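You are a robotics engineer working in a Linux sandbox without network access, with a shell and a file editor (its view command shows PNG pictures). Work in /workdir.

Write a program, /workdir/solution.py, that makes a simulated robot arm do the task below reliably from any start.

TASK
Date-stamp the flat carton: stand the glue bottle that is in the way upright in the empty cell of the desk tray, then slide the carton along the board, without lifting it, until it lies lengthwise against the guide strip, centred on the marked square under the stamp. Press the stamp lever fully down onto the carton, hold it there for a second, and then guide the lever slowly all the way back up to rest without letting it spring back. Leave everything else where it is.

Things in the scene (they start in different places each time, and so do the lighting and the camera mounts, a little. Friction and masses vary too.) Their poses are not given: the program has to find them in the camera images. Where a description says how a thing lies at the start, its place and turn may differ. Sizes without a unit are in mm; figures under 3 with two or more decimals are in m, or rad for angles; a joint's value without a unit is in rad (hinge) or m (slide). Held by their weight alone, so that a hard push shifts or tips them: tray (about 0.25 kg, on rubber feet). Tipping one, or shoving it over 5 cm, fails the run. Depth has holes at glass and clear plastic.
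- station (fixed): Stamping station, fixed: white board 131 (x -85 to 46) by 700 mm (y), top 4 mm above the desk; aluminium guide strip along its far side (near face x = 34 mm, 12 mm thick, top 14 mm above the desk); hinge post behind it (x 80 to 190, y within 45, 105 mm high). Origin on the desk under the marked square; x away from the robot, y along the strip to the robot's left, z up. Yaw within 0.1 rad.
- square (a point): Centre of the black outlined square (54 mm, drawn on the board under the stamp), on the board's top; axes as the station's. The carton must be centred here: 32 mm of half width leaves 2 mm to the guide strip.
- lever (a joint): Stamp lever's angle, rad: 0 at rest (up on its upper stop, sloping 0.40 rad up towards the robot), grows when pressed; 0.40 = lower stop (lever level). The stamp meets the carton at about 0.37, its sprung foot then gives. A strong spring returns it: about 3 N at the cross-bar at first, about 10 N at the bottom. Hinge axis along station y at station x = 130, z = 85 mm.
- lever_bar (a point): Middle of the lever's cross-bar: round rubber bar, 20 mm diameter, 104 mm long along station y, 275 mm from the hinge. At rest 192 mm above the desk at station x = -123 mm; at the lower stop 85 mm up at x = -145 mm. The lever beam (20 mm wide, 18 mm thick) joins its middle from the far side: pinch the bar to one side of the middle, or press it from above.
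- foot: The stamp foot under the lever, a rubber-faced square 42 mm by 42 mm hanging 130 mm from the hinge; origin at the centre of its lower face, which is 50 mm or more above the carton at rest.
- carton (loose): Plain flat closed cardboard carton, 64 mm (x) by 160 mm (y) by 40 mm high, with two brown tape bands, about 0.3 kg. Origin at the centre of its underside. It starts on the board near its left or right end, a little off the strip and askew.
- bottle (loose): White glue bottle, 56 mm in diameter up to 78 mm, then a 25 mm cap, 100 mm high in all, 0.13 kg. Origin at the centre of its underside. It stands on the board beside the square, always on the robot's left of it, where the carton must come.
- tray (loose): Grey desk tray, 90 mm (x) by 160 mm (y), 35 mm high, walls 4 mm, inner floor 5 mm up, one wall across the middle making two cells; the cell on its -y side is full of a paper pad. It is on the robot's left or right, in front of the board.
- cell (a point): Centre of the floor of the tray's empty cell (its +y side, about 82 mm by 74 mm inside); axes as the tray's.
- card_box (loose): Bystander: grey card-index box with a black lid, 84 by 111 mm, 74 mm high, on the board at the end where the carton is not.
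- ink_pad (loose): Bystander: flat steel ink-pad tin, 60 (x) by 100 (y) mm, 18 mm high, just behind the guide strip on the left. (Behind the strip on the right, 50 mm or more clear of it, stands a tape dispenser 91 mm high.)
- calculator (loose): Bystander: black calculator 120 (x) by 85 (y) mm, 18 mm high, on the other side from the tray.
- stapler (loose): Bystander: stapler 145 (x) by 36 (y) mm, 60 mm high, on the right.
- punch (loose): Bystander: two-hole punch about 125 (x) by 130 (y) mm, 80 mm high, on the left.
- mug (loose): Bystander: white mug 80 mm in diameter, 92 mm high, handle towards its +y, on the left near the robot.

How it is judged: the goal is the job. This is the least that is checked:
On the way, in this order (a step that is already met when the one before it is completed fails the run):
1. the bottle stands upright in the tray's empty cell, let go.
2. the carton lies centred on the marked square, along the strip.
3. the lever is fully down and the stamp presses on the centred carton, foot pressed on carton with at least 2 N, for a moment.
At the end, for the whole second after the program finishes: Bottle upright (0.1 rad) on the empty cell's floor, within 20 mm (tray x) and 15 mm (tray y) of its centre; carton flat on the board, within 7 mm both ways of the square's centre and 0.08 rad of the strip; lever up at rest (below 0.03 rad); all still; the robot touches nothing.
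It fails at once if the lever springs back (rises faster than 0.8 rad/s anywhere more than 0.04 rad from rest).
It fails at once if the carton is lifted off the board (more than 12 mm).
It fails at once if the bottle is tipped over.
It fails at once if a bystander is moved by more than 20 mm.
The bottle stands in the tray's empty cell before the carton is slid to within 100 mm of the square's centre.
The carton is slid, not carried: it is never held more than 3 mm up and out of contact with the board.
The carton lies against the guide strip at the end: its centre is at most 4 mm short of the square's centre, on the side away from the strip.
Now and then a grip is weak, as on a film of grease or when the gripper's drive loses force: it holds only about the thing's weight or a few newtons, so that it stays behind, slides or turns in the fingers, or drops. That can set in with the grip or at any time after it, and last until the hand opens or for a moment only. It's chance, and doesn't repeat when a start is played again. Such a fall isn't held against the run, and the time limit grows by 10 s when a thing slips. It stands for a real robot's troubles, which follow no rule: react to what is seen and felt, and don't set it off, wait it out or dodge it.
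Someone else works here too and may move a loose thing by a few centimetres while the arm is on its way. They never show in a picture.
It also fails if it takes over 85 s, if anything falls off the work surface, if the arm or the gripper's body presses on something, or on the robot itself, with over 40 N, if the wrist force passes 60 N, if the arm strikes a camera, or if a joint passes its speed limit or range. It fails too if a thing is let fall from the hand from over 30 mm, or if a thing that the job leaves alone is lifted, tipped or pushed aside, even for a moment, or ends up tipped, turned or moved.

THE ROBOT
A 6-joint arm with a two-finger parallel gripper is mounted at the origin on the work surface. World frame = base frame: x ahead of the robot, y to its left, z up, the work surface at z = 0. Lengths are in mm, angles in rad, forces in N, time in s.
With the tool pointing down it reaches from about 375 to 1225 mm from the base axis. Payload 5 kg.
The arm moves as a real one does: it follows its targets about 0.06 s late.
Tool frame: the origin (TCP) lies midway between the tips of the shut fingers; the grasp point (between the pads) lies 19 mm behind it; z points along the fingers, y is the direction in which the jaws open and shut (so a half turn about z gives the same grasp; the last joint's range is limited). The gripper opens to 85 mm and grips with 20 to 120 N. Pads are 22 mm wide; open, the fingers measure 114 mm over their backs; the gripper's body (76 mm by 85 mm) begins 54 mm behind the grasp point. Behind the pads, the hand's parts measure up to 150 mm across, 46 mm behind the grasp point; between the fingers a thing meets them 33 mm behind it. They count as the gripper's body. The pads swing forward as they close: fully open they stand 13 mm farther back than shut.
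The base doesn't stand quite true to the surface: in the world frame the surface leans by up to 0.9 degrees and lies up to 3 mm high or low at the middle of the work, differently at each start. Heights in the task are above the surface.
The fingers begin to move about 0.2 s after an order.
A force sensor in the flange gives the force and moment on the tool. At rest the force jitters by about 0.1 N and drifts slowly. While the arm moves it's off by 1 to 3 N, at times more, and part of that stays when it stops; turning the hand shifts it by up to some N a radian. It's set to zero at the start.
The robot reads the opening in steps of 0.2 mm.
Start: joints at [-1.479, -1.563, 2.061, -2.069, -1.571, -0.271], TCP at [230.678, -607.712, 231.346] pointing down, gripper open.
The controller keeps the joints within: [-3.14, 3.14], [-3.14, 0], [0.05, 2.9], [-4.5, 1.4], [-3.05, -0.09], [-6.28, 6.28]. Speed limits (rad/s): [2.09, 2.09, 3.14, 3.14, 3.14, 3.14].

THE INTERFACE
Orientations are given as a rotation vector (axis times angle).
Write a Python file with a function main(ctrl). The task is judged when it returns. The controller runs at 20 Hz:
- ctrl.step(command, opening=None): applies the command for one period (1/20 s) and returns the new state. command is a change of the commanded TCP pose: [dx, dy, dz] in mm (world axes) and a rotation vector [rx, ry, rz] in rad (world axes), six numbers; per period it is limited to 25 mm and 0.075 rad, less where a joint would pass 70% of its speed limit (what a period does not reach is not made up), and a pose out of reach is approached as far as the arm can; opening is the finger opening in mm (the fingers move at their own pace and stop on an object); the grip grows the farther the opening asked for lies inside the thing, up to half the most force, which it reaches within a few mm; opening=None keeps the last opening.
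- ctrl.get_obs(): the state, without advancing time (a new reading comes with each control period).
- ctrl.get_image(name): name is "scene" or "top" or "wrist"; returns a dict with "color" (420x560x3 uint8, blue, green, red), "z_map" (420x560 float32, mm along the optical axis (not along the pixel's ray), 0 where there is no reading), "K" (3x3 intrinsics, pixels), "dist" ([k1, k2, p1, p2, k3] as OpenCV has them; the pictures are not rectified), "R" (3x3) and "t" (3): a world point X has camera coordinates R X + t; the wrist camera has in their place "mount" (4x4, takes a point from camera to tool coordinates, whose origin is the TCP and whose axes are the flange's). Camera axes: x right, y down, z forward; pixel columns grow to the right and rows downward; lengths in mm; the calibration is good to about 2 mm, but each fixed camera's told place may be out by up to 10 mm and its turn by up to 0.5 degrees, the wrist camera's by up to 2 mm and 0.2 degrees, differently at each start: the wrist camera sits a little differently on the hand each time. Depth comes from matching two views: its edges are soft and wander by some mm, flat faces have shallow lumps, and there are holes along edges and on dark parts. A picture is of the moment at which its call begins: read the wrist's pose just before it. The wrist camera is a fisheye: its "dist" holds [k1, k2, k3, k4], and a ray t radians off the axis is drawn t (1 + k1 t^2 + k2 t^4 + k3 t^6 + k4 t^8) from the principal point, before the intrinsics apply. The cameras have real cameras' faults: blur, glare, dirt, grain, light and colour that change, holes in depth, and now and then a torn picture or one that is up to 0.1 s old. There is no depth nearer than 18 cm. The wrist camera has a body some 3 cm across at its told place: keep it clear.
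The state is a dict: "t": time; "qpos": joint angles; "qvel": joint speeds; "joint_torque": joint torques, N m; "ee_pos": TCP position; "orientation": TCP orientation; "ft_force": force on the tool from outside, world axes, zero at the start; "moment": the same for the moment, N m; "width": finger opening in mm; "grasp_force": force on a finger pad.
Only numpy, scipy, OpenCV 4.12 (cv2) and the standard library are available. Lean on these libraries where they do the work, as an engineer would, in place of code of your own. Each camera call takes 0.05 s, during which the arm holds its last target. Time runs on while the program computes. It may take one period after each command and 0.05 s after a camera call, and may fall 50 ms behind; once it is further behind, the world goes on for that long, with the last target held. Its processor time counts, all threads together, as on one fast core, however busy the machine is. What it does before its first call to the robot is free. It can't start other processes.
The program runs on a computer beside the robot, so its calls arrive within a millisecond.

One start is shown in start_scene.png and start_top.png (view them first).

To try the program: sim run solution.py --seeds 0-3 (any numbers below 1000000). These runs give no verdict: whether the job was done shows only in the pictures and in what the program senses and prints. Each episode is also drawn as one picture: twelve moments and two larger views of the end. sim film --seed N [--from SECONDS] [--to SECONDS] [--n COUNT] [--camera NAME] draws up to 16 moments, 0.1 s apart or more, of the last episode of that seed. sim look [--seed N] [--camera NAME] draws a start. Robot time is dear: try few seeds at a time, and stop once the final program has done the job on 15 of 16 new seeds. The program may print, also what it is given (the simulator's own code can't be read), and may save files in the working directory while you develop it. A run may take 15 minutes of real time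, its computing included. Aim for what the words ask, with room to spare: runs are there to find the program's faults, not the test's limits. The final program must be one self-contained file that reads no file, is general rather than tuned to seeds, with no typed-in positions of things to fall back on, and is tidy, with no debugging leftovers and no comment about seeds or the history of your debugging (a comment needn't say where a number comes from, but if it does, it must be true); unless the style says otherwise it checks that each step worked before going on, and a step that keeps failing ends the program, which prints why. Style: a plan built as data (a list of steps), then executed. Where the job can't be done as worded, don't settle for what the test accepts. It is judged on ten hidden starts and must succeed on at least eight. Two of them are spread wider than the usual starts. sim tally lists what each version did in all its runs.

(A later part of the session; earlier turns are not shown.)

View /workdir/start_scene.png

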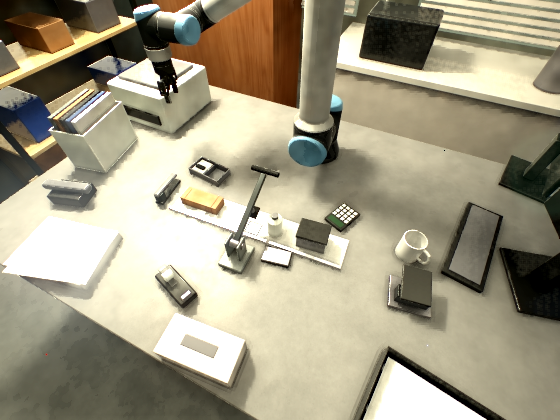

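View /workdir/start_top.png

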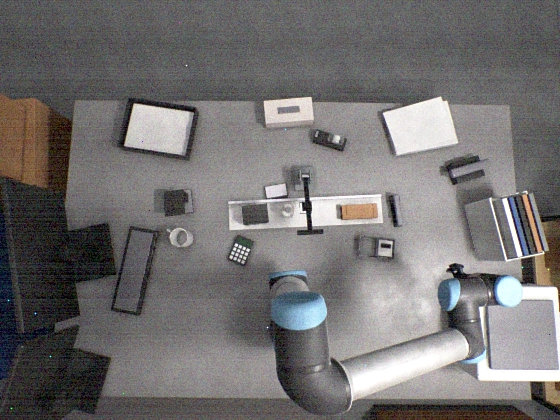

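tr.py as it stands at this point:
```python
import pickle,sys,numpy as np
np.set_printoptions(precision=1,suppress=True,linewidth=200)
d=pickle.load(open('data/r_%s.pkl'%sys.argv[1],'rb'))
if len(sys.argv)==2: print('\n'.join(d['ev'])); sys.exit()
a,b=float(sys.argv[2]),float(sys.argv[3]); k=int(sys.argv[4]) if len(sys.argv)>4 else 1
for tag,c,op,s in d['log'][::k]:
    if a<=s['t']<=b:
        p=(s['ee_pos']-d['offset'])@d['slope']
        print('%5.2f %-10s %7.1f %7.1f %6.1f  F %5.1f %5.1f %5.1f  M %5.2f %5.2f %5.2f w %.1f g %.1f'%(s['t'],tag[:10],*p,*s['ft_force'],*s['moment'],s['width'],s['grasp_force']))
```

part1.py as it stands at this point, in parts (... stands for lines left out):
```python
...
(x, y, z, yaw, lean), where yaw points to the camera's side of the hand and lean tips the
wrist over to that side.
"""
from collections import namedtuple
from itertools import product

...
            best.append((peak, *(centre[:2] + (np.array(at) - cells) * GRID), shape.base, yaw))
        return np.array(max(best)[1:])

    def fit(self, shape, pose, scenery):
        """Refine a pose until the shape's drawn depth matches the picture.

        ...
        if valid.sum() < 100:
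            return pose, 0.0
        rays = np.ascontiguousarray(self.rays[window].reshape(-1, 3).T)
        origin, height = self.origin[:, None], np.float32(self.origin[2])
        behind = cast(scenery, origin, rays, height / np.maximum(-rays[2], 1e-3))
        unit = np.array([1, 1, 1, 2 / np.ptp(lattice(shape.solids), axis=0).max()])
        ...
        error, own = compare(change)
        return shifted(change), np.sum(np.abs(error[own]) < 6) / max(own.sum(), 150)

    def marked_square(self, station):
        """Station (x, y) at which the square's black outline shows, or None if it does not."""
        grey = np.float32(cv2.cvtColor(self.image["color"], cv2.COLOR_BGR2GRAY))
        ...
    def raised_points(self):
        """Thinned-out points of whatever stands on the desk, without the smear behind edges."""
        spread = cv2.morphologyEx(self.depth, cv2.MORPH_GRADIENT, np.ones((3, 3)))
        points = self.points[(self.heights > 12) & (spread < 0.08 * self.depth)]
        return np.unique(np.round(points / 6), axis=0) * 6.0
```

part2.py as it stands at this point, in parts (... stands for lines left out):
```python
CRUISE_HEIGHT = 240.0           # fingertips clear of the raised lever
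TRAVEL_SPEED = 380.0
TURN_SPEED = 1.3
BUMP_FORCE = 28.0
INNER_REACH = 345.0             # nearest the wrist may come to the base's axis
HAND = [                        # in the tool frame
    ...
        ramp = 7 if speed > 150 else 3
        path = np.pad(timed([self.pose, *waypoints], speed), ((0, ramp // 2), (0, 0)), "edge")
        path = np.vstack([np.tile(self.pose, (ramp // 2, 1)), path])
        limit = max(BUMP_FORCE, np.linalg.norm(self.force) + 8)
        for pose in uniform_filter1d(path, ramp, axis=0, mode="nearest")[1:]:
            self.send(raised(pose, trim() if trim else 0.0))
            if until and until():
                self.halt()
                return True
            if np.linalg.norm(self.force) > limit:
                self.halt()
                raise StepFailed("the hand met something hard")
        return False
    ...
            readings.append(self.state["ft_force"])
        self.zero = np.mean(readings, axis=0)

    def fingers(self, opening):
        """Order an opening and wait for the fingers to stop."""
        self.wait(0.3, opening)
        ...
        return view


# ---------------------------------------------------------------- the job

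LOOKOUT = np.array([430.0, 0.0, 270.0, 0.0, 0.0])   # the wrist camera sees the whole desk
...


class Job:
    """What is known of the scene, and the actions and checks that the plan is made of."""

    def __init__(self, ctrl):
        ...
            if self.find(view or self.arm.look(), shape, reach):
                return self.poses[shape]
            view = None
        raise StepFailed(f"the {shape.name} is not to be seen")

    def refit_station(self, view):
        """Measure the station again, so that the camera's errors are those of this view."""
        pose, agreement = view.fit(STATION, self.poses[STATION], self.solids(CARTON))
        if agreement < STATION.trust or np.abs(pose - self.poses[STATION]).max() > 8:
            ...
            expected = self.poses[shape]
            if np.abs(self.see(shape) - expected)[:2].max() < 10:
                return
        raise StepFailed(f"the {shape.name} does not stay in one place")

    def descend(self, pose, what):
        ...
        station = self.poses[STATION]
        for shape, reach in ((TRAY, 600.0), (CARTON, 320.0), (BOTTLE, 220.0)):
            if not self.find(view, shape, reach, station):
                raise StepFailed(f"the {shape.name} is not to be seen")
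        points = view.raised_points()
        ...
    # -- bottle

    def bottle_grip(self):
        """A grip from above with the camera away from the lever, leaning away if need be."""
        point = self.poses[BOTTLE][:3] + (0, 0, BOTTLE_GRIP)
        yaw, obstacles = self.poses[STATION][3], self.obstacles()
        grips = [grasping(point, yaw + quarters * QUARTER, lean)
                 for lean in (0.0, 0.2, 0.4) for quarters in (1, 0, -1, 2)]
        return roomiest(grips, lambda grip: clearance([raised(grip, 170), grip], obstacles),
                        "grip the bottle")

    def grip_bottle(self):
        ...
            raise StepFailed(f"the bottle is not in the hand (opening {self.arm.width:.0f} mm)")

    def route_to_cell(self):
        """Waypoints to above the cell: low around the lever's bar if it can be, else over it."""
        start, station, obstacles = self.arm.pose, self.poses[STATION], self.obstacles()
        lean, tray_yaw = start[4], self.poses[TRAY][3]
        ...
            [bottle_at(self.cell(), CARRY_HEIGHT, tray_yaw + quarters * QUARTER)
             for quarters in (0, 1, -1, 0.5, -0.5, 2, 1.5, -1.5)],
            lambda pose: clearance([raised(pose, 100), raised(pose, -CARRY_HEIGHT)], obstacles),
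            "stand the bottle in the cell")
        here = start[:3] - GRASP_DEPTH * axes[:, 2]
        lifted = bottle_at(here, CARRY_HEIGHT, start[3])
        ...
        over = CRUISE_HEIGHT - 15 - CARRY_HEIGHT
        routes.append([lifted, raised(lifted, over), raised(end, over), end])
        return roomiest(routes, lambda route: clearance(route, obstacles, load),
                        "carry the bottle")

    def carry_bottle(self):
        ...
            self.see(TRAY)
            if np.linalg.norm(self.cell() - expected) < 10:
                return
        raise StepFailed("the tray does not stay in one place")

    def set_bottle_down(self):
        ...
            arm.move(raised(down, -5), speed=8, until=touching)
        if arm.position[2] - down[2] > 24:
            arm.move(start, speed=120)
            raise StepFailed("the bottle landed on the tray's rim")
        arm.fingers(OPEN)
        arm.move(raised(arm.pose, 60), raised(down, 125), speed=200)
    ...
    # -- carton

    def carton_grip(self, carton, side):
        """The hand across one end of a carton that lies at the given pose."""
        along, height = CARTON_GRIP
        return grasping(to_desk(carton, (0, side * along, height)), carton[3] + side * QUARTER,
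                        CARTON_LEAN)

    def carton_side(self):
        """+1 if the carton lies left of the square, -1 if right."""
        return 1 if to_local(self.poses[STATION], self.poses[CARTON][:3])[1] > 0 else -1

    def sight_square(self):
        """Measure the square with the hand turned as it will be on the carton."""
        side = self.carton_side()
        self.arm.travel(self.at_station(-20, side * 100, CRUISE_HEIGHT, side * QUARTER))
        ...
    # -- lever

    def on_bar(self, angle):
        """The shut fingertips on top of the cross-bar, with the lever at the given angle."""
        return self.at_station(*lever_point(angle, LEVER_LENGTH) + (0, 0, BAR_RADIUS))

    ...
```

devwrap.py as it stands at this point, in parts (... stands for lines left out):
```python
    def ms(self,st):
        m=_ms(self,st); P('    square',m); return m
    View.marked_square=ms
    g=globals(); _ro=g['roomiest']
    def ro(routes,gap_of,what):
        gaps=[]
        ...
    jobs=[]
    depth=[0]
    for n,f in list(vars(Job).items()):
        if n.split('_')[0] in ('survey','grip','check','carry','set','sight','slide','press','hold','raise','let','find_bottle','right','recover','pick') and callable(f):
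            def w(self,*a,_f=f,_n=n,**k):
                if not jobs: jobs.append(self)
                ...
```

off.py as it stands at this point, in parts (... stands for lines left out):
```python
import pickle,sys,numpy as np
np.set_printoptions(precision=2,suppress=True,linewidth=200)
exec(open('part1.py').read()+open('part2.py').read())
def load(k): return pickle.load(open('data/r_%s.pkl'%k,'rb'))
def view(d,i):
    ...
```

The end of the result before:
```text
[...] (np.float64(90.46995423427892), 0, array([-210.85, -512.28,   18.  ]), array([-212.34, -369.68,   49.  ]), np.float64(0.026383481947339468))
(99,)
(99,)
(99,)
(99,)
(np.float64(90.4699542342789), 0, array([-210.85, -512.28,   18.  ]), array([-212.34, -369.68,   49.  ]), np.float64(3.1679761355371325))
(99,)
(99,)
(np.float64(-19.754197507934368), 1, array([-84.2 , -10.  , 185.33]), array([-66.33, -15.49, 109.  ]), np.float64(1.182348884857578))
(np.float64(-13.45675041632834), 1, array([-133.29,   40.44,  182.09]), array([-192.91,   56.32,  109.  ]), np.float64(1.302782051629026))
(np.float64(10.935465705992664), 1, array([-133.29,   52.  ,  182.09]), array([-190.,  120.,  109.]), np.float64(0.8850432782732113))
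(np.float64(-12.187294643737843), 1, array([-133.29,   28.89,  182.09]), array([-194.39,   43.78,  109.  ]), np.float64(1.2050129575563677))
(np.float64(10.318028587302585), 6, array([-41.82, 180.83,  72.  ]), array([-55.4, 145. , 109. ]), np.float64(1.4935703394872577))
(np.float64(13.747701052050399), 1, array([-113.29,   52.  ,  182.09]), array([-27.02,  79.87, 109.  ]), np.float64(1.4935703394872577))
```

```bash
cd /workdir; python3 - <<'E'
s=open('part1.py').read()
old=s[s.index("    def fit(self, shape, pose, scenery):"):s.index("    def marked_square")]
new='''    def window(self, solids):
        """The part of the picture around some solids: its heights, rays (3 x N) and stride."""
        corners = (lattice(solids) - self.origin) @ self.axes
        pixels = cv2.fisheye.distortPoints(
            (corners[:, :2] / np.maximum(corners[:, 2:], 1))[None],
            self.image["K"], self.image["dist"])[0]
        low, high = np.maximum([pixels.min(0) - 8, pixels.max(0) + 8], 0).astype(int)
        stride = int(np.sqrt(np.prod(high - low) / 15000)) + 1
        part = np.s_[low[1]:high[1]:stride, low[0]:high[0]:stride]
        return self.heights[part], np.ascontiguousarray(self.rays[part].reshape(-1, 3).T), stride

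    def fit(self, shape, pose, scenery):
        """Refine a pose until the shape's drawn depth matches the picture.

        Returns the pose and the share of the shape's pixels that agree with it.
        """
        seen, rays, stride = self.window(placed(shape.solids, pose))
        valid = np.isfinite(seen)
        if valid.sum() < 100:
            return pose, 0.0
'''+old[old.index("        origin, height = "):]+'''    def seen_through(self, solids):
        """Share of the solids' outline in which the camera sees well past them."""
        seen, rays, _ = self.window(solids)
        reach = cast(solids, self.origin[:, None], rays, np.inf)
        own = np.isfinite(reach)
        past = self.origin[2] + reach[own] * rays[2, own] - seen.ravel()[own] > 15
        return past.sum() / max(own.sum(), 1)

'''
s=s.replace(old,new)
s=s.replace('''        points = self.points[(self.heights > 12) & (spread < 0.08 * self.depth)]
''','''        points = self.points[(self.heights > 12) & (spread < 0.08 * self.depth)]
        radius = np.hypot(points[:, 0], points[:, 1])
        points = points[(radius > 260) & (radius < 950)]        # not the robot, nor the room
''')
open('part1.py','w').write(s)

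s=open('part2.py').read()
s=s.replace('''        limit = max(BUMP_FORCE, np.linalg.norm(self.force) + 8)
''','''        before, yaw = self.force, self.pose[3]
''').replace('''            if np.linalg.norm(self.force) > limit:
''','''            if np.linalg.norm(self.force - before) > BUMP_FORCE + 6 * abs(pose[3] - yaw):
''').replace("BUMP_FORCE = 28.0","BUMP_FORCE = 25.0               # plus an allowance for the sensor's shift as the hand turns")
s=s[:s.index("# ---------------------------------------------------------------- the job")]
s=s.replace('''    def fingers(self, opening):''','''    def feel_down(self, height, speed):
        """Lower the hand until it bears on something, but not below height. True if it does."""
        return height < self.pose[2] and self.move(
            raised(self.pose, height - self.pose[2]), speed=speed,
            until=lambda: self.force[2] > TOUCH_FORCE)

    def fingers(self, opening):''').replace("BUMP_FORCE = 25","TOUCH_FORCE = 4.0\nBUMP_FORCE = 25")
open('part2.py','w').write(s)
E
cat > part3.py <<'E'
# ---------------------------------------------------------------- the job

LOOKOUT = np.array([430.0, 0.0, 270.0, 0.0, 0.0])   # the wrist camera sees the whole desk
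HOVER = 100.0                   # height above a grip from which the thing is measured
BOTTLE_GRIP = 69.0              # grasp point above the bottle's underside
CARRY_HEIGHT = 60.0             # bottle's underside above the desk
CARTON_GRIP = (60.0, 34.0)      # grasp point along from the carton's centre, and above its base
CARTON_LEAN = 0.3               # away from the lever
SLIDE_FORCE = 4.0               # keeps the sliding carton on the board
STOP_FORCE = 18.0               # well above the lever's spring


class Job:
    """What is known of the scene, and the actions and checks that the plan is made of."""

    def __init__(self, ctrl):
        self.arm = Arm(ctrl)
        self.poses = {}
        self.clutter = None
        self.on_lever = False
        self.stamped = False

    # -- knowing where things are

    def solids(self, *shapes):
        return [solid for shape in shapes if shape in self.poses
                for solid in placed(shape.solids, self.poses[shape])]

    def find(self, view, shape, centre, reach):
        """Search the view for a thing and note its pose. True if it is there."""
        scenery = self.solids(*(other for other in self.poses if other is not shape))
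        pose, agreement = view.fit(shape, view.search(shape, centre, reach), scenery)
        if agreement >= shape.trust:
            self.poses[shape] = pose
        return agreement >= shape.trust

    def see(self, shape, view=None, centre=None, reach=100.0):
        """The thing's pose now, near centre or where it last was. A poor picture is retaken."""
        centre = self.poses[shape] if centre is None else centre
        for _ in range(2):
            if self.find(view or self.arm.look(), shape, centre, reach):
                return self.poses[shape]
            view = None
        raise StepFailed(f"the {shape.name} is not to be seen")

    def refit_station(self, view):
        """Measure the station again, so that the camera's errors are those of this view."""
        pose, agreement = view.fit(STATION, self.poses[STATION], self.solids(CARTON))
        if agreement >= STATION.trust and np.abs(pose - self.poses[STATION]).max() < 8:
            self.poses[STATION] = pose

    def at_station(self, x, y, z, yaw=0.0):
        """An upright hand pose given in the station's frame."""
        station = self.poses[STATION]
        return np.r_[to_desk(station, (x, y, z)), station[3] + yaw, 0.0]

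    def obstacles(self):
        known = placed(LEVER, self.poses[STATION]) + self.solids(TRAY, CARTON)
        return np.vstack([self.clutter, lattice(known, 12.0)])

    def cell(self):
        return to_desk(self.poses[TRAY], CELL)

    def survey(self):
        self.arm.travel(LOOKOUT)
        view = self.arm.look()
        station = self.see(STATION, view, view.origin + (100, 0, 0), 300.0)
        for shape, reach in ((TRAY, 600.0), (CARTON, 320.0), (BOTTLE, 220.0)):
            self.see(shape, view, station, reach)
        points = view.raised_points()
        self.clutter = points[distance(self.solids(*self.poses), points) > 18]

    # -- gripping

    def grip(self, shape, aim, gate):
        """Grip a thing at the pose that aim() gives, following it if someone moves it.

        It is measured from HOVER above, and checked once more from the gate height,
        just before the fingertips pass its top.
        """
        arm = self.arm
        for _ in range(4):
            arm.travel(raised(aim(), HOVER))
            expected = self.poses[shape]
            if np.abs(self.see(shape) - expected)[:2].max() > 12:
                continue
            pose = aim()
            arm.move(raised(pose, gate), speed=160)
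            if arm.look().seen_through(self.solids(shape)) < 0.08:
                break
        else:
            raise StepFailed(f"the {shape.name} does not stay in one place")
        arm.tare()
        if arm.move(pose, speed=60, until=lambda: arm.force[2] > 6):
            raise StepFailed(f"a finger landed on something beside the {shape.name}")
        arm.fingers(0.0)

    def holding(self, width):
        return abs(self.arm.width - width) < 5

    def check_held(self, shape, width):
        if not self.holding(width):
            raise StepFailed(f"the {shape.name} is not in the hand (opening {self.arm.width:.0f} mm)")

    # -- bottle

    def holding_bottle(self):
        return self.holding(BOTTLE_WIDTH)

    def check_bottle_held(self):
        self.check_held(BOTTLE, BOTTLE_WIDTH)

    def bottle_offset(self):
        return to_local(self.poses[TRAY], self.poses[BOTTLE][:3]) - CELL

    def bottle_placed(self):
        return BOTTLE in self.poses and np.all(np.abs(self.bottle_offset()) < (16, 12, 6))

    def bottle_seen_to(self):
        return self.holding_bottle() or self.bottle_placed()

    def bottle_known(self):
        return self.holding_bottle() or BOTTLE in self.poses

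    def find_bottle(self):
        """Look for a bottle that has left the hand, from above the place and from afar."""
        arm = self.arm
        place = arm.pose[:3]
        for pose in (raised(arm.pose, CRUISE_HEIGHT - place[2]), LOOKOUT):
            arm.travel(pose)
            if self.find(arm.look(), BOTTLE, place, 200.0):
                return
        raise StepFailed("no standing bottle is to be seen")

    def bottle_grip(self):
        """A grip from above with the camera away from the lever, leaning away if need be."""
        point = self.poses[BOTTLE][:3] + (0, 0, BOTTLE_GRIP)
        yaw, obstacles = self.poses[STATION][3], self.obstacles()
        grips = [grasping(point, yaw + quarters * QUARTER, lean)
                 for quarters in (1, 0, -1, 2) for lean in (0.0, 0.2, 0.4)]
        return roomiest(grips, lambda grip: clearance([raised(grip, 170), grip], obstacles),
                        "grip the bottle")

    def grip_bottle(self):
        self.grip(BOTTLE, self.bottle_grip, gate=48.0)

    def route_to_cell(self):
        """Waypoints to above the cell: low around the lever's bar if it can be, else over it."""
        start, station, obstacles = self.arm.pose, self.poses[STATION], self.obstacles()
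        axes = hand_axes(start)
        underside = (0, 0, -GRASP_DEPTH) - BOTTLE_GRIP * axes[2]
        load = placed(BOTTLE.solids, np.r_[underside, 0], axes.T)

        def carried(point, yaw):
            return grasping((*point[:2], CARRY_HEIGHT + BOTTLE_GRIP), yaw, start[4])

        def beside(x, y, yaw):
            return carried(to_desk(station, (x, y, 0)), yaw)

        end = roomiest(
            [carried(self.cell(), self.poses[TRAY][3] + quarters * QUARTER)
             for quarters in (0, 1, -1, 0.5, -0.5, 2, 1.5, -1.5)],
            lambda pose: clearance([raised(pose, 100), raised(pose, CELL[2] - CARRY_HEIGHT)],
                                   obstacles),
            "stand the bottle in the cell")
        here = start[:3] - GRASP_DEPTH * axes[:, 2]
        x, y, _ = to_local(station, here)
        lifted, front = carried(here, start[3]), -192.0
        past = beside(front, np.clip(to_local(station, self.cell())[1], -120, 120), station[3])
        routes = [[lifted, end]]
        for wide in np.sign(y) * np.array([130.0, 115.0]):
            out = [lifted, beside(min(x, -70), wide, start[3]), beside(front, wide, start[3])]
            routes += [out + [end], out + [beside(front, wide, station[3]), past, end]]
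        routes.append([lifted, beside(front, y, station[3]), past, end])
        over = CRUISE_HEIGHT - 15 - CARRY_HEIGHT
        routes.append([lifted, raised(lifted, over), raised(end, over), end])
        return roomiest(routes, lambda route: clearance(route, obstacles, load),
                        "carry the bottle")

    def carry_bottle(self):
        self.poses.pop(BOTTLE, None)
        for _ in range(4):
            self.arm.move(*self.route_to_cell(), speed=220,
                          until=lambda: not self.holding_bottle())
            self.check_bottle_held()
            expected = self.cell()
            self.see(TRAY)
            if np.linalg.norm(self.cell() - expected) < 10:
                return
        raise StepFailed("the tray does not stay in one place")

    def set_bottle_down(self):
        """Lower the bottle by feel: it may have slid in the fingers, or the tray have moved."""
        arm, start = self.arm, self.arm.pose
        down = grasping(self.cell() + (0, 0, BOTTLE_GRIP), *start[3:])
        arm.move(raised(down, 40), speed=60)
        arm.tare()
        arm.feel_down(down[2] + 4, 15) or arm.feel_down(down[2] - 6, 8)
        if arm.position[2] - down[2] > 25 and self.holding_bottle():
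            arm.move(start, speed=120)
            raise StepFailed("the bottle landed on the tray's rim")
        arm.fingers(OPEN)
        arm.move(raised(down, 125), speed=200)

    def check_bottle_in_cell(self):
        view = self.arm.look()
        self.see(BOTTLE, view, self.cell())
        self.see(TRAY, view)
        if not self.bottle_placed():
            raise StepFailed(f"the bottle stands {self.bottle_offset().round()} mm from its place")

    # -- carton

    def carton_offset(self):
        """The carton's x, y and yaw in the station's frame."""
        station, carton = self.poses[STATION], self.poses[CARTON]
        return (*to_local(station, carton[:3])[:2], carton[3] - station[3])

    def carton_side(self):
        """+1 if the carton lies left of the square, -1 if right."""
        return 1 if self.carton_offset()[1] > 0 else -1

    def carton_centred(self):
        x, y, skew = self.carton_offset()
        return abs(x - CARTON_AT_STRIP) < 3.5 and abs(y) < 4 and abs(skew) < 0.04

    def carton_grip(self, carton, side):
        """The hand across one end of a carton that lies at the given pose."""
        along, height = CARTON_GRIP
        return grasping(to_desk(carton, (0, side * along, height)), carton[3] + side * QUARTER,
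                        CARTON_LEAN)

    def sight_square(self):
        """Measure the square with the hand turned as it will be on the carton."""
        side = self.carton_side()
        self.arm.travel(self.at_station(-20, side * 100, CRUISE_HEIGHT, side * QUARTER))
        view = self.arm.look()
        self.see(CARTON, view, reach=250.0)
        self.refit_station(view)
        station = self.poses[STATION]
        square = view.marked_square(station)
        if square is not None and np.abs(square).max() < 4:
            station[:3] = to_desk(station, (*square, 0))

    def grip_carton(self):
        self.grip(CARTON, lambda: self.carton_grip(self.poses[CARTON], self.carton_side()),
                  gate=32.0)

    def check_carton_held(self):
        self.check_held(CARTON, CARTON_WIDTH)

    def slide_carton(self):
        """Square the carton up, slide it beside the strip, then ease it against the strip."""
        arm, station, side = self.arm, self.poses[STATION], self.carton_side()
        lift = 0.0

        def carton_at(gap, y):
            centre = to_desk(station, (CARTON_AT_STRIP - gap, y, BOARD_TOP))
            return self.carton_grip(np.r_[centre, station[3]], side)

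        def keep_on_board():
            nonlocal lift
            lift = np.clip(lift + 0.008 * (arm.force[2] - SLIDE_FORCE), -3, 2.5)
            return lift

        arm.move(carton_at(5, self.carton_offset()[1] * 0.6), carton_at(5, 0), speed=70,
                 trim=keep_on_board, until=lambda: not self.holding(CARTON_WIDTH))
        self.check_carton_held()
        arm.wait(0.1)
        before, to_strip = arm.force, turn("z", station[3])[:, 0]
        arm.move(raised(carton_at(-4, 0), lift), speed=6,
                 until=lambda: (before - arm.force) @ to_strip > 8)
        arm.fingers(OPEN)

    def look_over_station(self):
        """From above the bar, where both ends of the carton show beside the lever."""
        self.arm.travel(self.at_station(lever_point(0, LEVER_LENGTH)[0], 0, CRUISE_HEIGHT + 15))
        view = self.arm.look()
        self.see(CARTON, view, self.poses[STATION], 320.0)
        self.refit_station(view)
        return view

    def check_carton_centred(self):
        view = self.look_over_station()
        if not self.carton_centred():
            raise StepFailed("the carton lies at ({:.1f}, {:.1f}) mm and {:.3f} rad from the "
                             "square".format(*self.carton_offset()))
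        return view

    # -- lever

    def on_bar(self, angle):
        """The shut fingertips on top of the cross-bar, with the lever at the given angle."""
        return self.at_station(*lever_point(angle, LEVER_LENGTH) + (0, 0, BAR_RADIUS))

    def bar_arc(self, start, end):
        return [self.on_bar(angle) for angle in np.linspace(start, end, 12)]

    def lever_angle(self):
        """The lever's angle, judged from the height of the fingertips on its bar."""
        rise = self.arm.position[2] - BAR_RADIUS - HINGE[2]
        return LEVER_TRAVEL - np.arcsin(rise / LEVER_LENGTH)

    def press_lever(self):
        arm = self.arm
        arm.fingers(0.0)
        arm.travel(self.on_bar(-0.04))
        arm.tare()
        self.on_lever = True

        def at_stop():
            return arm.force[2] > STOP_FORCE

        if not arm.move(*self.bar_arc(-0.04, LEVER_TRAVEL - 0.025), speed=50, until=at_stop):
            arm.move(self.on_bar(LEVER_TRAVEL + 0.025), speed=5, until=at_stop)

    def check_lever_down(self):
        angle, force = self.lever_angle(), self.arm.force[2]
        if abs(angle - LEVER_TRAVEL) > 0.02 or force < STOP_FORCE - 5:
            raise StepFailed(f"the lever is at {angle:.3f} rad under {force:.0f} N, not on its stop")

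    def hold_lever(self):
        """Keep the lever bearing on its stop for well over a second."""
        arm = self.arm
        for _ in range(round(1.5 / PERIOD)):
            arm.send(raised(arm.pose, np.clip(0.006 * (arm.force[2] - STOP_FORCE), -0.1, 0.1)))

    def check_stamped(self):
        self.check_lever_down()
        self.stamped = True

    def is_stamped(self):
        return self.stamped

    def raise_lever(self):
        self.arm.move(*self.bar_arc(self.lever_angle(), -0.04), speed=35)
        self.on_lever = False

    def off_lever(self):
        return not self.on_lever

    def check_finished(self):
        view = self.check_carton_centred()
        if view.seen_through(placed(LEVER[:2], self.poses[STATION])) > 0.5:
            raise StepFailed("the lever is not back at rest")
        if view.seen_through(self.solids(BOTTLE)) > 0.3:
            self.arm.travel(grasping(self.cell() + (0, 0, 200), self.poses[TRAY][3]))
            self.poses.pop(BOTTLE)
            self.check_bottle_in_cell()

    # -- after a failure

    def make_safe(self):
        """Ease the lever up, and let go of anything but a well-held bottle without dropping it."""
        arm = self.arm
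        if self.on_lever:
            self.raise_lever()
        arm.wait(0.3)
        if self.holding_bottle():
            return
        if 15 < arm.width < BOTTLE_WIDTH:       # the bottle has slid down to its cap
            arm.tare()
            arm.feel_down(BOTTLE_GRIP, 15)
        arm.fingers(OPEN)


# A step is skipped if its skip_if holds. If its action or check fails, the arm is made safe
# and the plan is taken up again at the step named by back_to.
Step = namedtuple("Step", "name action check skip_if back_to")

PLAN = [
    Step("survey", Job.survey, None, None, "survey"),
    Step("find bottle", Job.find_bottle, None, Job.bottle_known, "find bottle"),
    Step("grip bottle", Job.grip_bottle, Job.check_bottle_held, Job.bottle_seen_to, "find bottle"),
    Step("carry bottle", Job.carry_bottle, Job.check_bottle_held, Job.bottle_placed, "find bottle"),
    Step("set bottle down", Job.set_bottle_down, Job.check_bottle_in_cell, Job.bottle_placed,
         "find bottle"),
    Step("sight square", Job.sight_square, None, Job.carton_centred, "sight square"),
    Step("grip carton", Job.grip_carton, Job.check_carton_held, Job.carton_centred, "sight square"),
    Step("slide carton", Job.slide_carton, Job.check_carton_centred, Job.carton_centred,
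         "sight square"),
    Step("press lever", Job.press_lever, Job.check_lever_down, Job.is_stamped, "press lever"),
    Step("hold lever", Job.hold_lever, Job.check_stamped, Job.is_stamped, "press lever"),
    Step("raise lever", Job.raise_lever, None, Job.off_lever, "raise lever"),
    Step("inspect", Job.check_finished, None, None, "find bottle"),
]
ATTEMPTS = 4


def main(ctrl):
    cv2.setNumThreads(1)
    job = Job(ctrl)
    names, failures = [step.name for step in PLAN], Counter()
    index = 0
    while index < len(PLAN):
        step = PLAN[index]
        index += 1
        if step.skip_if and step.skip_if(job):
            continue
        try:
            step.action(job)
            if step.check:
                step.check(job)
        except StepFailed as failure:
            print(f"{job.arm.state['t']:.1f} s: '{step.name}' failed: {failure}")
            failures[step.name] += 1
            job.make_safe()
            if failures[step.name] == ATTEMPTS:
                print(f"Giving up: '{step.name}' failed {ATTEMPTS} times.")
                return
            index = names.index(step.back_to)
    print(f"Done after {job.arm.state['t']:.1f} s.")
E
sed -i 's/from collections import namedtuple/from collections import Counter, namedtuple/' part1.py
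sed -i "s/open('part2.py').read())/open('part2.py').read()+open('part3.py').read())/" off.py
python3 - <<'E'
s=open('devwrap.py').read()
s=s.replace("'let','find_bottle',","'make',").replace("if n.split('_')[0] in (","if n=='find_bottle' or n.split('_')[0] in (")
s=s.replace("    g=globals();","""    _st=View.seen_through
    def sth(self,so):
        m=_st(self,so); P('    through %.3f'%m); return m
    View.seen_through=sth
    _cc=Job.carton_centred
    def cc(self):
        if r.tag.startswith('check'): P('    CARTON',np.array(self.carton_offset()))
        return _cc(self)
    Job.carton_centred=cc
    g=globals();""")
open('devwrap.py','w').write(s)
E
cat > build.sh <<'E'
cat part1.py part2.py part3.py > solution.py; cat solution.py devwrap.py > dev.py; echo VERBOSE=${1:-False} >> dev.py
E
sh build.sh True; time sim run dev.py --seeds 1
```

```text
seed 1: ran (39.32 s, 0.22 s of it while the program computed)
  peaks (forces smoothed over 0.04 s; joint_speed as a share of its limit): {'wrist_N': 23.55, 'joint_speed': 0.47}
  printed:
    Done after 38.0 s.
    /workdir/data/r_98603.pkl end t=38.0
     0.00 survey
     2.30     fit station [585.037  68.796   0.      0.074] q0.65
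     2.30     fit tray [ 896.591 -257.068    0.       0.775] q0.27
     2.75     fit tray [400.077 193.199   0.      0.102] q0.86
     2.75     fit carton [ 576.9   -178.76     4.       0.041] q0.93
     2.75     fit bottle [581.128 147.049   5.008   0.   ] q0.93
     2.75 grip_bottle
     2.75     room grip the bottle [22.7]
     4.92     fit bottle [580.692 142.479   5.427   0.   ] q0.94
     4.92     room grip the bottle [19.2]
     5.87     through 0.025
     7.62 check_bottle_held
     7.62 carry_bottle
     7.62     room stand the bottle in the cell [20.0]
     7.62     room carry the bottle [19.6]
     9.62     fit tray [399.995 191.521   0.      0.111] q0.77
     9.62 check_bottle_held
     9.62 set_bottle_down
    13.97 check_bottle_in_cell
    14.22     fit bottle [395.46  231.615   5.818   0.   ] q0.92
    14.22     fit tray [400.512 191.4     0.      0.104] q0.77
    14.22 sight_square
    16.22     fit carton [ 579.012 -177.537    4.       0.031] q0.95
    16.22     fit station [588.503  70.268   0.      0.072] q0.90
    16.22     square [0. 0.]
    16.22 grip_carton
    17.67     fit carton [ 578.753 -175.97     4.       0.036] q0.97
    18.72     through 0.002
    20.07 check_carton_held
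    20.07 slide_carton
    25.02 check_carton_centred
    27.42     fit carton [587.666  69.926   4.      0.08 ] q0.89
    27.42     fit station [584.654  68.31    0.      0.072] q0.77
    27.42     CARTON [3.12  1.393 0.008]
    27.42 press_lever
    32.27 check_lever_down
    32.27 hold_lever
    33.77 check_stamped
    33.77 raise_lever
    37.27 check_finished
    37.97     fit carton [586.835  68.774   4.      0.076] q0.91
    37.97     fit station [585.469  68.353   0.      0.074] q0.78
    37.97     CARTON [1.394 0.319 0.002]
    37.97     through 0.036
    37.97     through 0.023
    37.97 end
seed 1 drawn, picture: /workdir/pics/film_8_1.png
1 run

real	0m43.687s
user	0m0.027s
sys	0m0.000s
```

View /workdir/pics/film_8_1.png

```bash
cd /workdir; python3 tr.py 98603 19.5 24 3;python3 tr.py 98603 24 25; python3 tr.py 98603 28.5 31 3;  python3 tr.py 98603 31 32.6; python3 tr.py 98603 32.6 37.3 3; python3 -c "
exec(open('off.py').read())
d=load(98603)
cv2.imwrite('a.png',np.vstack([np.hstack([d['shots'][i][2]['color'],cv2.applyColorMap(np.uint8(np.clip(d['shots'][i][2]['z_map']/2.5,0,255)),cv2.COLORMAP_TURBO)]) for i in (0,1)]))"
```

View /workdir/a.png

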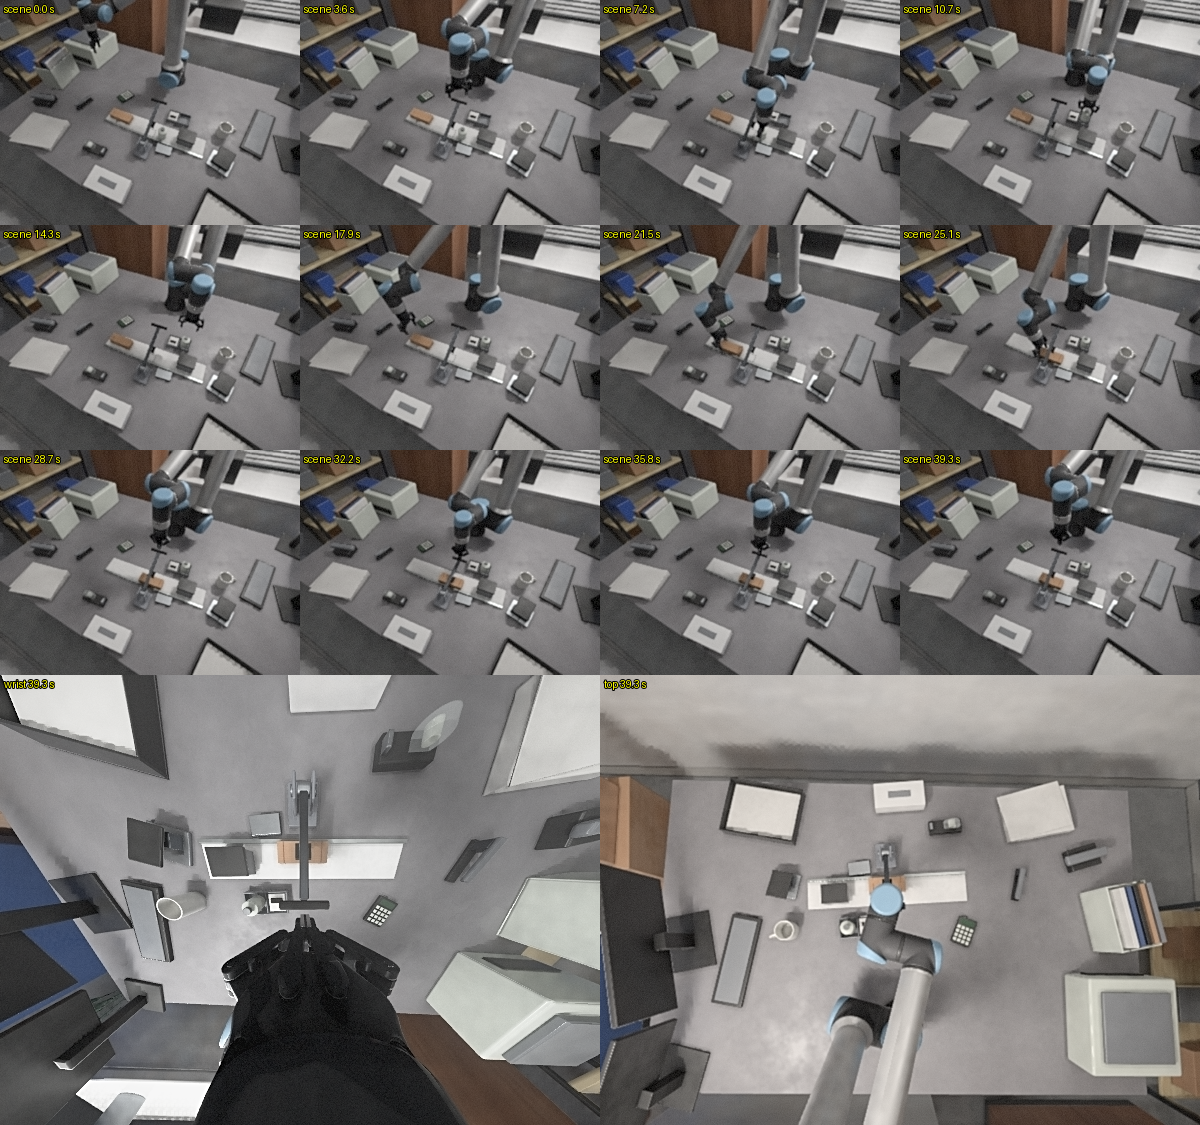

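```text
19.62 grip_carto   580.5  -230.2   19.9  F  -1.9  -1.7  -2.1  M -0.62 -0.03  0.00 w 85.0 g 0.0
19.77 grip_carto   580.7  -230.3   19.8  F  -1.7  -1.9  -1.9  M -0.59 -0.05  0.01 w 85.0 g 0.0
19.92 grip_carto   580.7  -230.3   19.9  F  -1.8  -2.5  -0.9  M -0.66  0.01 -0.00 w 65.9 g 0.2
20.07 grip_carto   581.0  -230.7   20.3  F  -3.0  -1.7   8.3  M  0.22  0.62  0.11 w 62.8 g 64.0
20.22 slide_cart   581.7  -227.2   20.3  F  -2.6  -4.5   2.4  M -1.03  0.23  0.09 w 62.6 g 66.0
20.37 slide_cart   583.6  -217.1   20.3  F  -1.8  -5.1   3.1  M -0.94  0.20  0.09 w 62.6 g 66.0
20.52 slide_cart   585.6  -206.8   20.3  F  -1.8  -4.5   3.6  M -0.95  0.18  0.07 w 62.6 g 66.1
20.67 slide_cart   587.6  -196.5   20.3  F  -2.3  -4.9   3.1  M -0.94  0.18  0.06 w 62.6 g 66.1
20.82 slide_cart   589.6  -186.2   20.3  F  -2.0  -5.2   2.4  M -0.94  0.16  0.07 w 62.6 g 66.0
20.97 slide_cart   591.6  -175.9   20.3  F  -1.8  -5.1   2.8  M -0.95  0.17  0.07 w 62.6 g 66.1
21.12 slide_cart   593.6  -165.6   20.3  F  -1.8  -4.3   2.7  M -0.96  0.14  0.09 w 62.6 g 66.1
21.27 slide_cart   595.6  -155.3   20.3  F  -1.6  -4.1   2.3  M -0.96  0.14  0.06 w 62.6 g 66.1
21.42 slide_cart   597.6  -145.0   20.3  F  -1.6  -4.5   3.5  M -0.94  0.12  0.08 w 62.6 g 66.1
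21.57 slide_cart   599.6  -134.6   20.4  F  -1.7  -5.5   2.7  M -0.97  0.07  0.06 w 62.6 g 66.0
21.72 slide_cart   599.8  -124.2   20.4  F  -0.9  -5.0   3.8  M -0.93  0.00  0.02 w 62.6 g 66.0
21.87 slide_cart   599.1  -113.7   20.4  F  -1.4  -5.5   3.1  M -0.94 -0.05  0.01 w 62.6 g 66.0
22.02 slide_cart   598.3  -103.3   20.4  F  -1.4  -4.6   2.2  M -0.95 -0.06 -0.00 w 62.6 g 66.0
22.17 slide_cart   597.6   -92.8   20.4  F  -0.5  -4.1   2.6  M -0.96 -0.05  0.02 w 62.6 g 66.0
22.32 slide_cart   596.8   -82.3   20.4  F  -0.5  -5.6   2.8  M -0.93 -0.05 -0.03 w 62.6 g 66.1
22.47 slide_cart   596.1   -71.9   20.4  F  -0.7  -5.1   3.5  M -0.94 -0.04  0.00 w 62.6 g 66.1
22.62 slide_cart   595.3   -61.4   20.4  F  -0.6  -5.1   3.2  M -0.95 -0.06  0.01 w 62.6 g 66.0
22.77 slide_cart   594.6   -50.9   20.5  F  -1.1  -4.8   3.5  M -0.93 -0.06  0.00 w 62.6 g 66.1
22.92 slide_cart   593.8   -40.4   20.5  F  -0.4  -4.5   2.8  M -0.92 -0.07  0.01 w 62.6 g 66.0
23.07 slide_cart   593.1   -29.9   20.5  F  -0.8  -4.3   2.5  M -0.94 -0.06  0.01 w 62.6 g 66.1
23.22 slide_cart   592.4   -19.5   20.5  F   0.4  -5.2   3.1  M -0.94 -0.07  0.01 w 62.6 g 66.1
23.37 slide_cart   591.6    -9.0   20.5  F  -1.4  -5.3   3.1  M -0.95 -0.05 -0.01 w 62.6 g 66.1
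23.52 slide_cart   590.9     1.5   20.5  F  -0.4  -5.0   2.3  M -0.94 -0.07  0.00 w 62.6 g 66.1
23.67 slide_cart   590.1    11.7   20.6  F  -1.7  -4.7   3.8  M -0.83 -0.08 -0.01 w 62.6 g 66.1
23.82 slide_cart   589.8    15.6   20.6  F  -1.3  -4.9   3.3  M -0.93 -0.03  0.04 w 62.6 g 66.1
23.97 slide_cart   589.9    15.7   20.5  F  -3.6  -3.0   5.1  M -0.41  0.71  0.34 w 62.6 g 66.4
24.02 slide_cart   590.2    15.7   20.5  F  -4.2  -2.3   5.6  M -0.16  0.82  0.38 w 62.6 g 66.5
24.07 slide_cart   590.5    15.8   20.5  F  -4.4  -2.4   5.7  M -0.11  0.82  0.37 w 62.6 g 66.5
24.12 slide_cart   590.8    15.8   20.5  F  -4.5  -2.4   5.9  M -0.06  0.86  0.38 w 62.6 g 66.5
24.17 slide_cart   591.1    15.8   20.5  F  -4.8  -2.0   6.3  M -0.02  0.88  0.37 w 62.6 g 66.5
24.22 slide_cart   591.4    15.9   20.5  F  -4.8  -1.9   6.3  M -0.03  0.84  0.38 w 62.6 g 66.6
24.27 slide_cart   591.7    15.9   20.5  F  -4.7  -2.2   6.5  M -0.01  0.87  0.37 w 62.6 g 66.6
24.32 slide_cart   591.9    15.9   20.5  F  -4.6  -2.5   6.3  M -0.03  0.85  0.37 w 62.6 g 66.6
24.37 slide_cart   592.3    15.9   20.5  F  -4.6  -2.0   6.1  M -0.01  0.87  0.36 w 62.6 g 66.6
24.42 slide_cart   592.5    16.0   20.5  F  -7.8  -2.8   6.2  M -0.26  1.65  0.57 w 62.6 g 66.6
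24.47 slide_cart   592.6    16.0   20.3  F  -9.7  -3.7   6.4  M -0.42  2.10  0.67 w 62.6 g 67.1
24.52 slide_cart   592.6    16.0   20.2  F  -7.5  -2.8   3.4  M -0.51  1.57  0.52 w 62.6 g 67.1
24.57 slide_cart   592.5    15.9   20.3  F  -1.7  -2.2  -3.7  M -0.86 -0.05 -0.02 w 62.6 g 66.2
24.62 slide_cart   592.5    16.0   20.3  F  -1.6  -2.2  -3.7  M -0.87 -0.02 -0.01 w 62.6 g 66.2
24.67 slide_cart   592.5    16.0   20.3  F  -1.6  -2.2  -3.4  M -0.87  0.01 -0.00 w 62.6 g 66.2
24.72 slide_cart   592.5    16.0   20.3  F  -1.7  -2.0  -3.4  M -0.86  0.03  0.02 w 62.6 g 66.2
24.77 slide_cart   592.5    16.0   20.3  F  -1.1  -1.7  -2.0  M -0.61 -0.07 -0.00 w 68.6 g 0.0
24.82 slide_cart   592.6    16.0   20.3  F  -1.4  -1.6  -1.9  M -0.57 -0.07 -0.01 w 75.4 g 0.0
24.87 slide_cart   592.6    16.0   20.3  F  -1.4  -1.7  -1.9  M -0.59 -0.07 -0.01 w 81.9 g 0.0
24.92 slide_cart   592.6    16.0   20.3  F  -1.5  -1.6  -1.9  M -0.57 -0.05  0.01 w 85.0 g 0.0
24.97 slide_cart   592.6    16.0   20.4  F  -1.4  -1.7  -1.9  M -0.58 -0.07 -0.00 w 85.0 g 0.0
28.52 press_leve   465.9    61.1  248.9  F   3.2   6.8   2.6  M  0.04 -0.06  0.13 w 0.0 g 0.0
28.67 press_leve   466.0    60.4  230.7  F   2.2   6.5   0.0  M  0.04 -0.05  0.12 w 0.0 g 0.0
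28.82 press_leve   466.0    59.8  214.5  F   2.4   7.3  -1.3  M  0.04 -0.03  0.13 w 0.0 g 0.0
28.97 press_leve   466.1    59.7  211.9  F   2.3   7.0  -0.1  M  0.05 -0.05  0.13 w 0.0 g 0.0
29.12 press_leve   465.3    59.6  209.9  F   3.1   7.3   0.2  M  0.05 -0.08  0.14 w 0.0 g 0.0
29.27 press_leve   462.3    59.4  203.2  F   0.4   7.0   3.1  M  0.14  0.43  0.10 w 0.0 g 1.7
29.42 press_leve   459.4    59.2  196.3  F  -1.5   7.4   4.7  M  0.04  1.15  0.13 w 0.0 g 2.3
29.57 press_leve   456.6    59.0  189.3  F  -2.2   6.8   5.0  M  0.00  1.52  0.13 w -0.0 g 2.6
29.72 press_leve   454.1    58.8  182.3  F  -4.4   6.8   6.2  M -0.00  1.91  0.12 w -0.0 g 2.9
29.87 press_leve   451.9    58.7  175.1  F  -2.8   7.3   6.4  M  0.01  1.55  0.11 w -0.0 g 2.6
30.02 press_leve   449.8    58.5  168.0  F  -4.0   6.9   5.9  M  0.02  1.89  0.11 w -0.0 g 2.9
30.17 press_leve   447.9    58.4  160.8  F  -3.6   7.1   5.4  M  0.01  1.58  0.11 w -0.0 g 2.8
30.32 press_leve   446.2    58.3  153.5  F  -3.3   7.1   5.4  M  0.03  1.61  0.12 w -0.0 g 2.7
30.47 press_leve   444.7    58.2  146.2  F  -3.5   6.7   6.0  M  0.04  1.82  0.13 w -0.0 g 2.9
30.62 press_leve   443.4    58.1  138.9  F  -3.2   6.5   6.7  M  0.03  1.60  0.11 w -0.0 g 2.8
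30.77 press_leve   442.4    58.0  131.5  F  -5.2   7.2   5.9  M  0.04  1.72  0.12 w -0.0 g 2.9
30.92 press_leve   441.5    57.9  124.1  F  -3.1   6.4   5.7  M  0.05  1.73  0.13 w -0.0 g 3.0
31.02 press_leve   441.0    57.9  119.2  F  -4.1   6.2   5.5  M  0.07  1.74  0.10 w -0.0 g 3.0
31.07 press_leve   440.8    57.9  116.7  F  -3.8   7.1   6.3  M  0.04  1.76  0.12 w -0.0 g 3.0
31.12 press_leve   440.6    57.9  114.2  F  -3.7   7.2   5.8  M  0.04  1.77  0.11 w -0.0 g 3.0
31.17 press_leve   440.4    57.8  111.8  F  -4.2   7.0   6.4  M  0.04  1.76  0.11 w -0.0 g 3.0
31.22 press_leve   440.3    57.8  109.3  F  -4.4   7.1   6.7  M  0.04  1.78  0.12 w -0.0 g 3.0
31.27 press_leve   440.2    57.8  106.8  F  -5.0   7.1   8.1  M  0.06  2.22  0.12 w -0.0 g 3.7
31.32 press_leve   440.0    57.8  104.4  F  -5.5   7.0   7.9  M  0.03  2.12  0.11 w -0.0 g 4.0
31.37 press_leve   439.9    57.8  102.8  F  -5.1   7.2   8.9  M -0.00  2.07  0.14 w -0.0 g 4.2
31.42 press_leve   439.9    57.8  101.9  F  -5.1   6.7   8.9  M  0.02  2.12  0.12 w -0.0 g 4.3
31.47 press_leve   439.9    57.8  101.7  F  -6.2   6.9   9.1  M  0.04  2.36  0.12 w -0.0 g 4.3
31.52 press_leve   439.9    57.8  101.5  F  -6.6   6.8   9.5  M  0.04  2.51  0.11 w -0.0 g 4.4
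31.57 press_leve   439.8    57.8  101.3  F  -6.9   6.8   9.3  M  0.03  2.54  0.13 w -0.0 g 4.4
31.62 press_leve   439.9    57.8  101.0  F  -7.1   7.0   9.2  M  0.02  2.60  0.13 w -0.0 g 4.4
31.67 press_leve   439.8    57.8  100.8  F  -7.2   6.7   9.1  M  0.01  2.61  0.13 w -0.0 g 4.5
31.72 press_leve   439.8    57.8  100.5  F  -7.6   6.7   9.4  M  0.01  2.67  0.11 w -0.0 g 4.5
31.77 press_leve   439.8    57.8  100.3  F  -7.3   6.6   9.4  M  0.01  2.69  0.13 w -0.0 g 4.6
31.82 press_leve   439.8    57.8  100.0  F  -8.0   6.8   9.8  M -0.01  2.75  0.11 w -0.0 g 4.6
31.87 press_leve   439.8    57.8   99.8  F  -7.9   6.9   9.9  M -0.01  2.76  0.12 w -0.0 g 4.6
31.92 press_leve   439.8    57.8   99.5  F  -7.8   7.0   9.6  M -0.00  2.81  0.12 w -0.0 g 4.7
31.97 press_leve   439.8    57.8   99.2  F  -8.1   7.1   9.8  M -0.02  2.86  0.14 w -0.0 g 4.8
32.02 press_leve   439.8    57.8   99.0  F  -8.2   7.0  10.0  M -0.03  2.92  0.13 w -0.0 g 4.9
32.07 press_leve   439.8    57.8   98.7  F  -8.2   6.8  10.2  M -0.01  2.97  0.13 w -0.0 g 5.0
32.12 press_leve   439.8    57.8   98.5  F  -9.8   7.0  12.6  M  0.02  3.40  0.11 w -0.0 g 6.3
32.17 press_leve   439.8    57.8   98.3  F -11.5   7.3  15.8  M  0.10  3.89  0.13 w -0.0 g 7.7
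32.22 press_leve   439.8    57.8   98.1  F -13.5   7.2  18.4  M  0.14  4.36  0.11 w -0.0 g 9.0
32.27 press_leve   439.8    57.8   98.0  F -12.5   7.7  19.3  M  0.26  4.16  0.10 w -0.0 g 9.5
32.32 hold_lever   439.7    57.8   98.1  F -10.1   7.8  16.8  M  0.32  3.42  0.10 w -0.0 g 8.2
32.37 hold_lever   439.7    57.8   98.2  F  -9.3   8.0  15.6  M  0.32  3.27  0.13 w -0.0 g 7.7
32.42 hold_lever   439.7    57.8   98.2  F  -9.4   8.0  15.8  M  0.33  3.27  0.14 w -0.0 g 7.7
32.47 hold_lever   439.7    57.8   98.2  F  -9.5   8.1  16.0  M  0.34  3.29  0.12 w -0.0 g 7.8
32.52 hold_lever   439.7    57.8   98.2  F  -9.7   8.1  16.0  M  0.34  3.33  0.11 w -0.0 g 7.8
32.57 hold_lever   439.7    57.8   98.2  F  -9.7   8.0  16.2  M  0.34  3.35  0.12 w -0.0 g 7.9
32.72 hold_lever   439.7    57.8   98.2  F -10.0   8.2  16.7  M  0.35  3.41  0.12 w -0.0 g 8.1
32.87 hold_lever   439.8    57.8   98.1  F  -9.9   8.2  16.7  M  0.37  3.43  0.12 w -0.0 g 8.2
33.02 hold_lever   439.7    57.8   98.1  F -10.2   7.9  17.1  M  0.36  3.48  0.13 w -0.0 g 8.3
33.17 hold_lever   439.7    57.8   98.1  F -10.4   8.0  17.3  M  0.36  3.53  0.12 w -0.0 g 8.4
33.32 hold_lever   439.7    57.8   98.1  F -10.4   8.1  17.1  M  0.35  3.54  0.13 w -0.0 g 8.4
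33.47 hold_lever   439.8    57.8   98.1  F -10.5   8.1  17.5  M  0.36  3.56  0.12 w -0.0 g 8.5
33.62 hold_lever   439.7    57.8   98.1  F -10.5   8.0  17.5  M  0.36  3.56  0.11 w -0.0 g 8.5
33.77 hold_lever   439.7    57.8   98.1  F -10.5   8.2  17.6  M  0.36  3.58  0.14 w -0.0 g 8.5
33.92 raise_leve   439.7    57.9   99.6  F  -6.4   7.0   8.2  M  0.16  2.26  0.10 w -0.0 g 4.0
34.07 raise_leve   440.0    57.9  104.6  F  -5.1   6.9   6.9  M  0.22  2.13  0.12 w -0.0 g 3.5
34.22 raise_leve   440.3    57.9  109.9  F  -4.2   7.3   5.5  M  0.27  1.65  0.12 w -0.0 g 3.0
34.37 raise_leve   440.7    57.9  115.1  F  -2.9   7.3   5.8  M  0.34  1.36  0.11 w -0.0 g 2.9
34.52 raise_leve   441.2    57.9  120.4  F  -0.8   8.1   5.6  M  0.40  1.01  0.12 w -0.0 g 2.8
34.67 raise_leve   441.9    58.0  125.6  F  -0.9   7.9   5.0  M  0.46  0.70  0.12 w -0.0 g 2.6
34.82 raise_leve   442.6    58.0  130.9  F   1.1   8.3   4.6  M  0.52  0.27  0.12 w -0.0 g 2.5
34.97 raise_leve   443.4    58.0  136.1  F   2.2   8.3   4.9  M  0.58 -0.05  0.11 w -0.0 g 2.3
35.12 raise_leve   444.3    58.1  141.4  F   4.0   8.6   4.2  M  0.66 -0.54  0.11 w -0.0 g 2.0
35.27 raise_leve   445.4    58.2  146.5  F   4.9   9.0   2.9  M  0.70 -0.88  0.13 w -0.0 g 1.8
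35.42 raise_leve   446.4    58.2  151.7  F   5.7   9.2   3.2  M  0.47 -0.98  0.09 w -0.0 g 1.7
35.57 raise_leve   447.5    58.2  156.8  F   4.9   7.7   2.8  M  0.31 -0.92  0.12 w -0.0 g 1.6
35.72 raise_leve   448.7    58.3  161.8  F   5.0   7.4   3.4  M  0.18 -0.93  0.13 w -0.0 g 1.5
35.87 raise_leve   450.0    58.4  166.9  F   4.9   7.7   2.5  M  0.11 -0.87  0.11 w -0.0 g 1.4
36.02 raise_leve   451.4    58.5  171.9  F   4.5   6.7   2.0  M  0.07 -0.84  0.14 w -0.0 g 1.3
36.17 raise_leve   452.8    58.6  176.8  F   4.2   7.1   1.5  M  0.04 -0.78  0.12 w -0.0 g 1.2
36.32 raise_leve   454.4    58.7  181.8  F   4.6   6.7   1.6  M  0.05 -0.74  0.13 w -0.0 g 1.2
36.47 raise_leve   456.1    58.9  186.7  F   4.0   6.3   2.2  M  0.02 -0.69  0.11 w -0.0 g 1.1
36.62 raise_leve   457.8    59.0  191.6  F   3.8   6.8   1.6  M  0.03 -0.65  0.13 w -0.0 g 1.0
36.77 raise_leve   459.6    59.1  196.4  F   4.7   7.1   1.6  M  0.01 -0.61  0.12 w -0.0 g 0.9
36.92 raise_leve   461.5    59.3  201.2  F   3.3   6.3   1.5  M  0.04 -0.56  0.13 w -0.0 g 0.9
37.07 raise_leve   463.6    59.4  206.0  F   3.1   6.8   0.8  M  0.02 -0.32  0.12 w -0.0 g 0.3
37.22 raise_leve   465.4    59.6  210.4  F   2.3   6.6  -0.2  M  0.04 -0.06  0.11 w 0.0 g 0.0
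```

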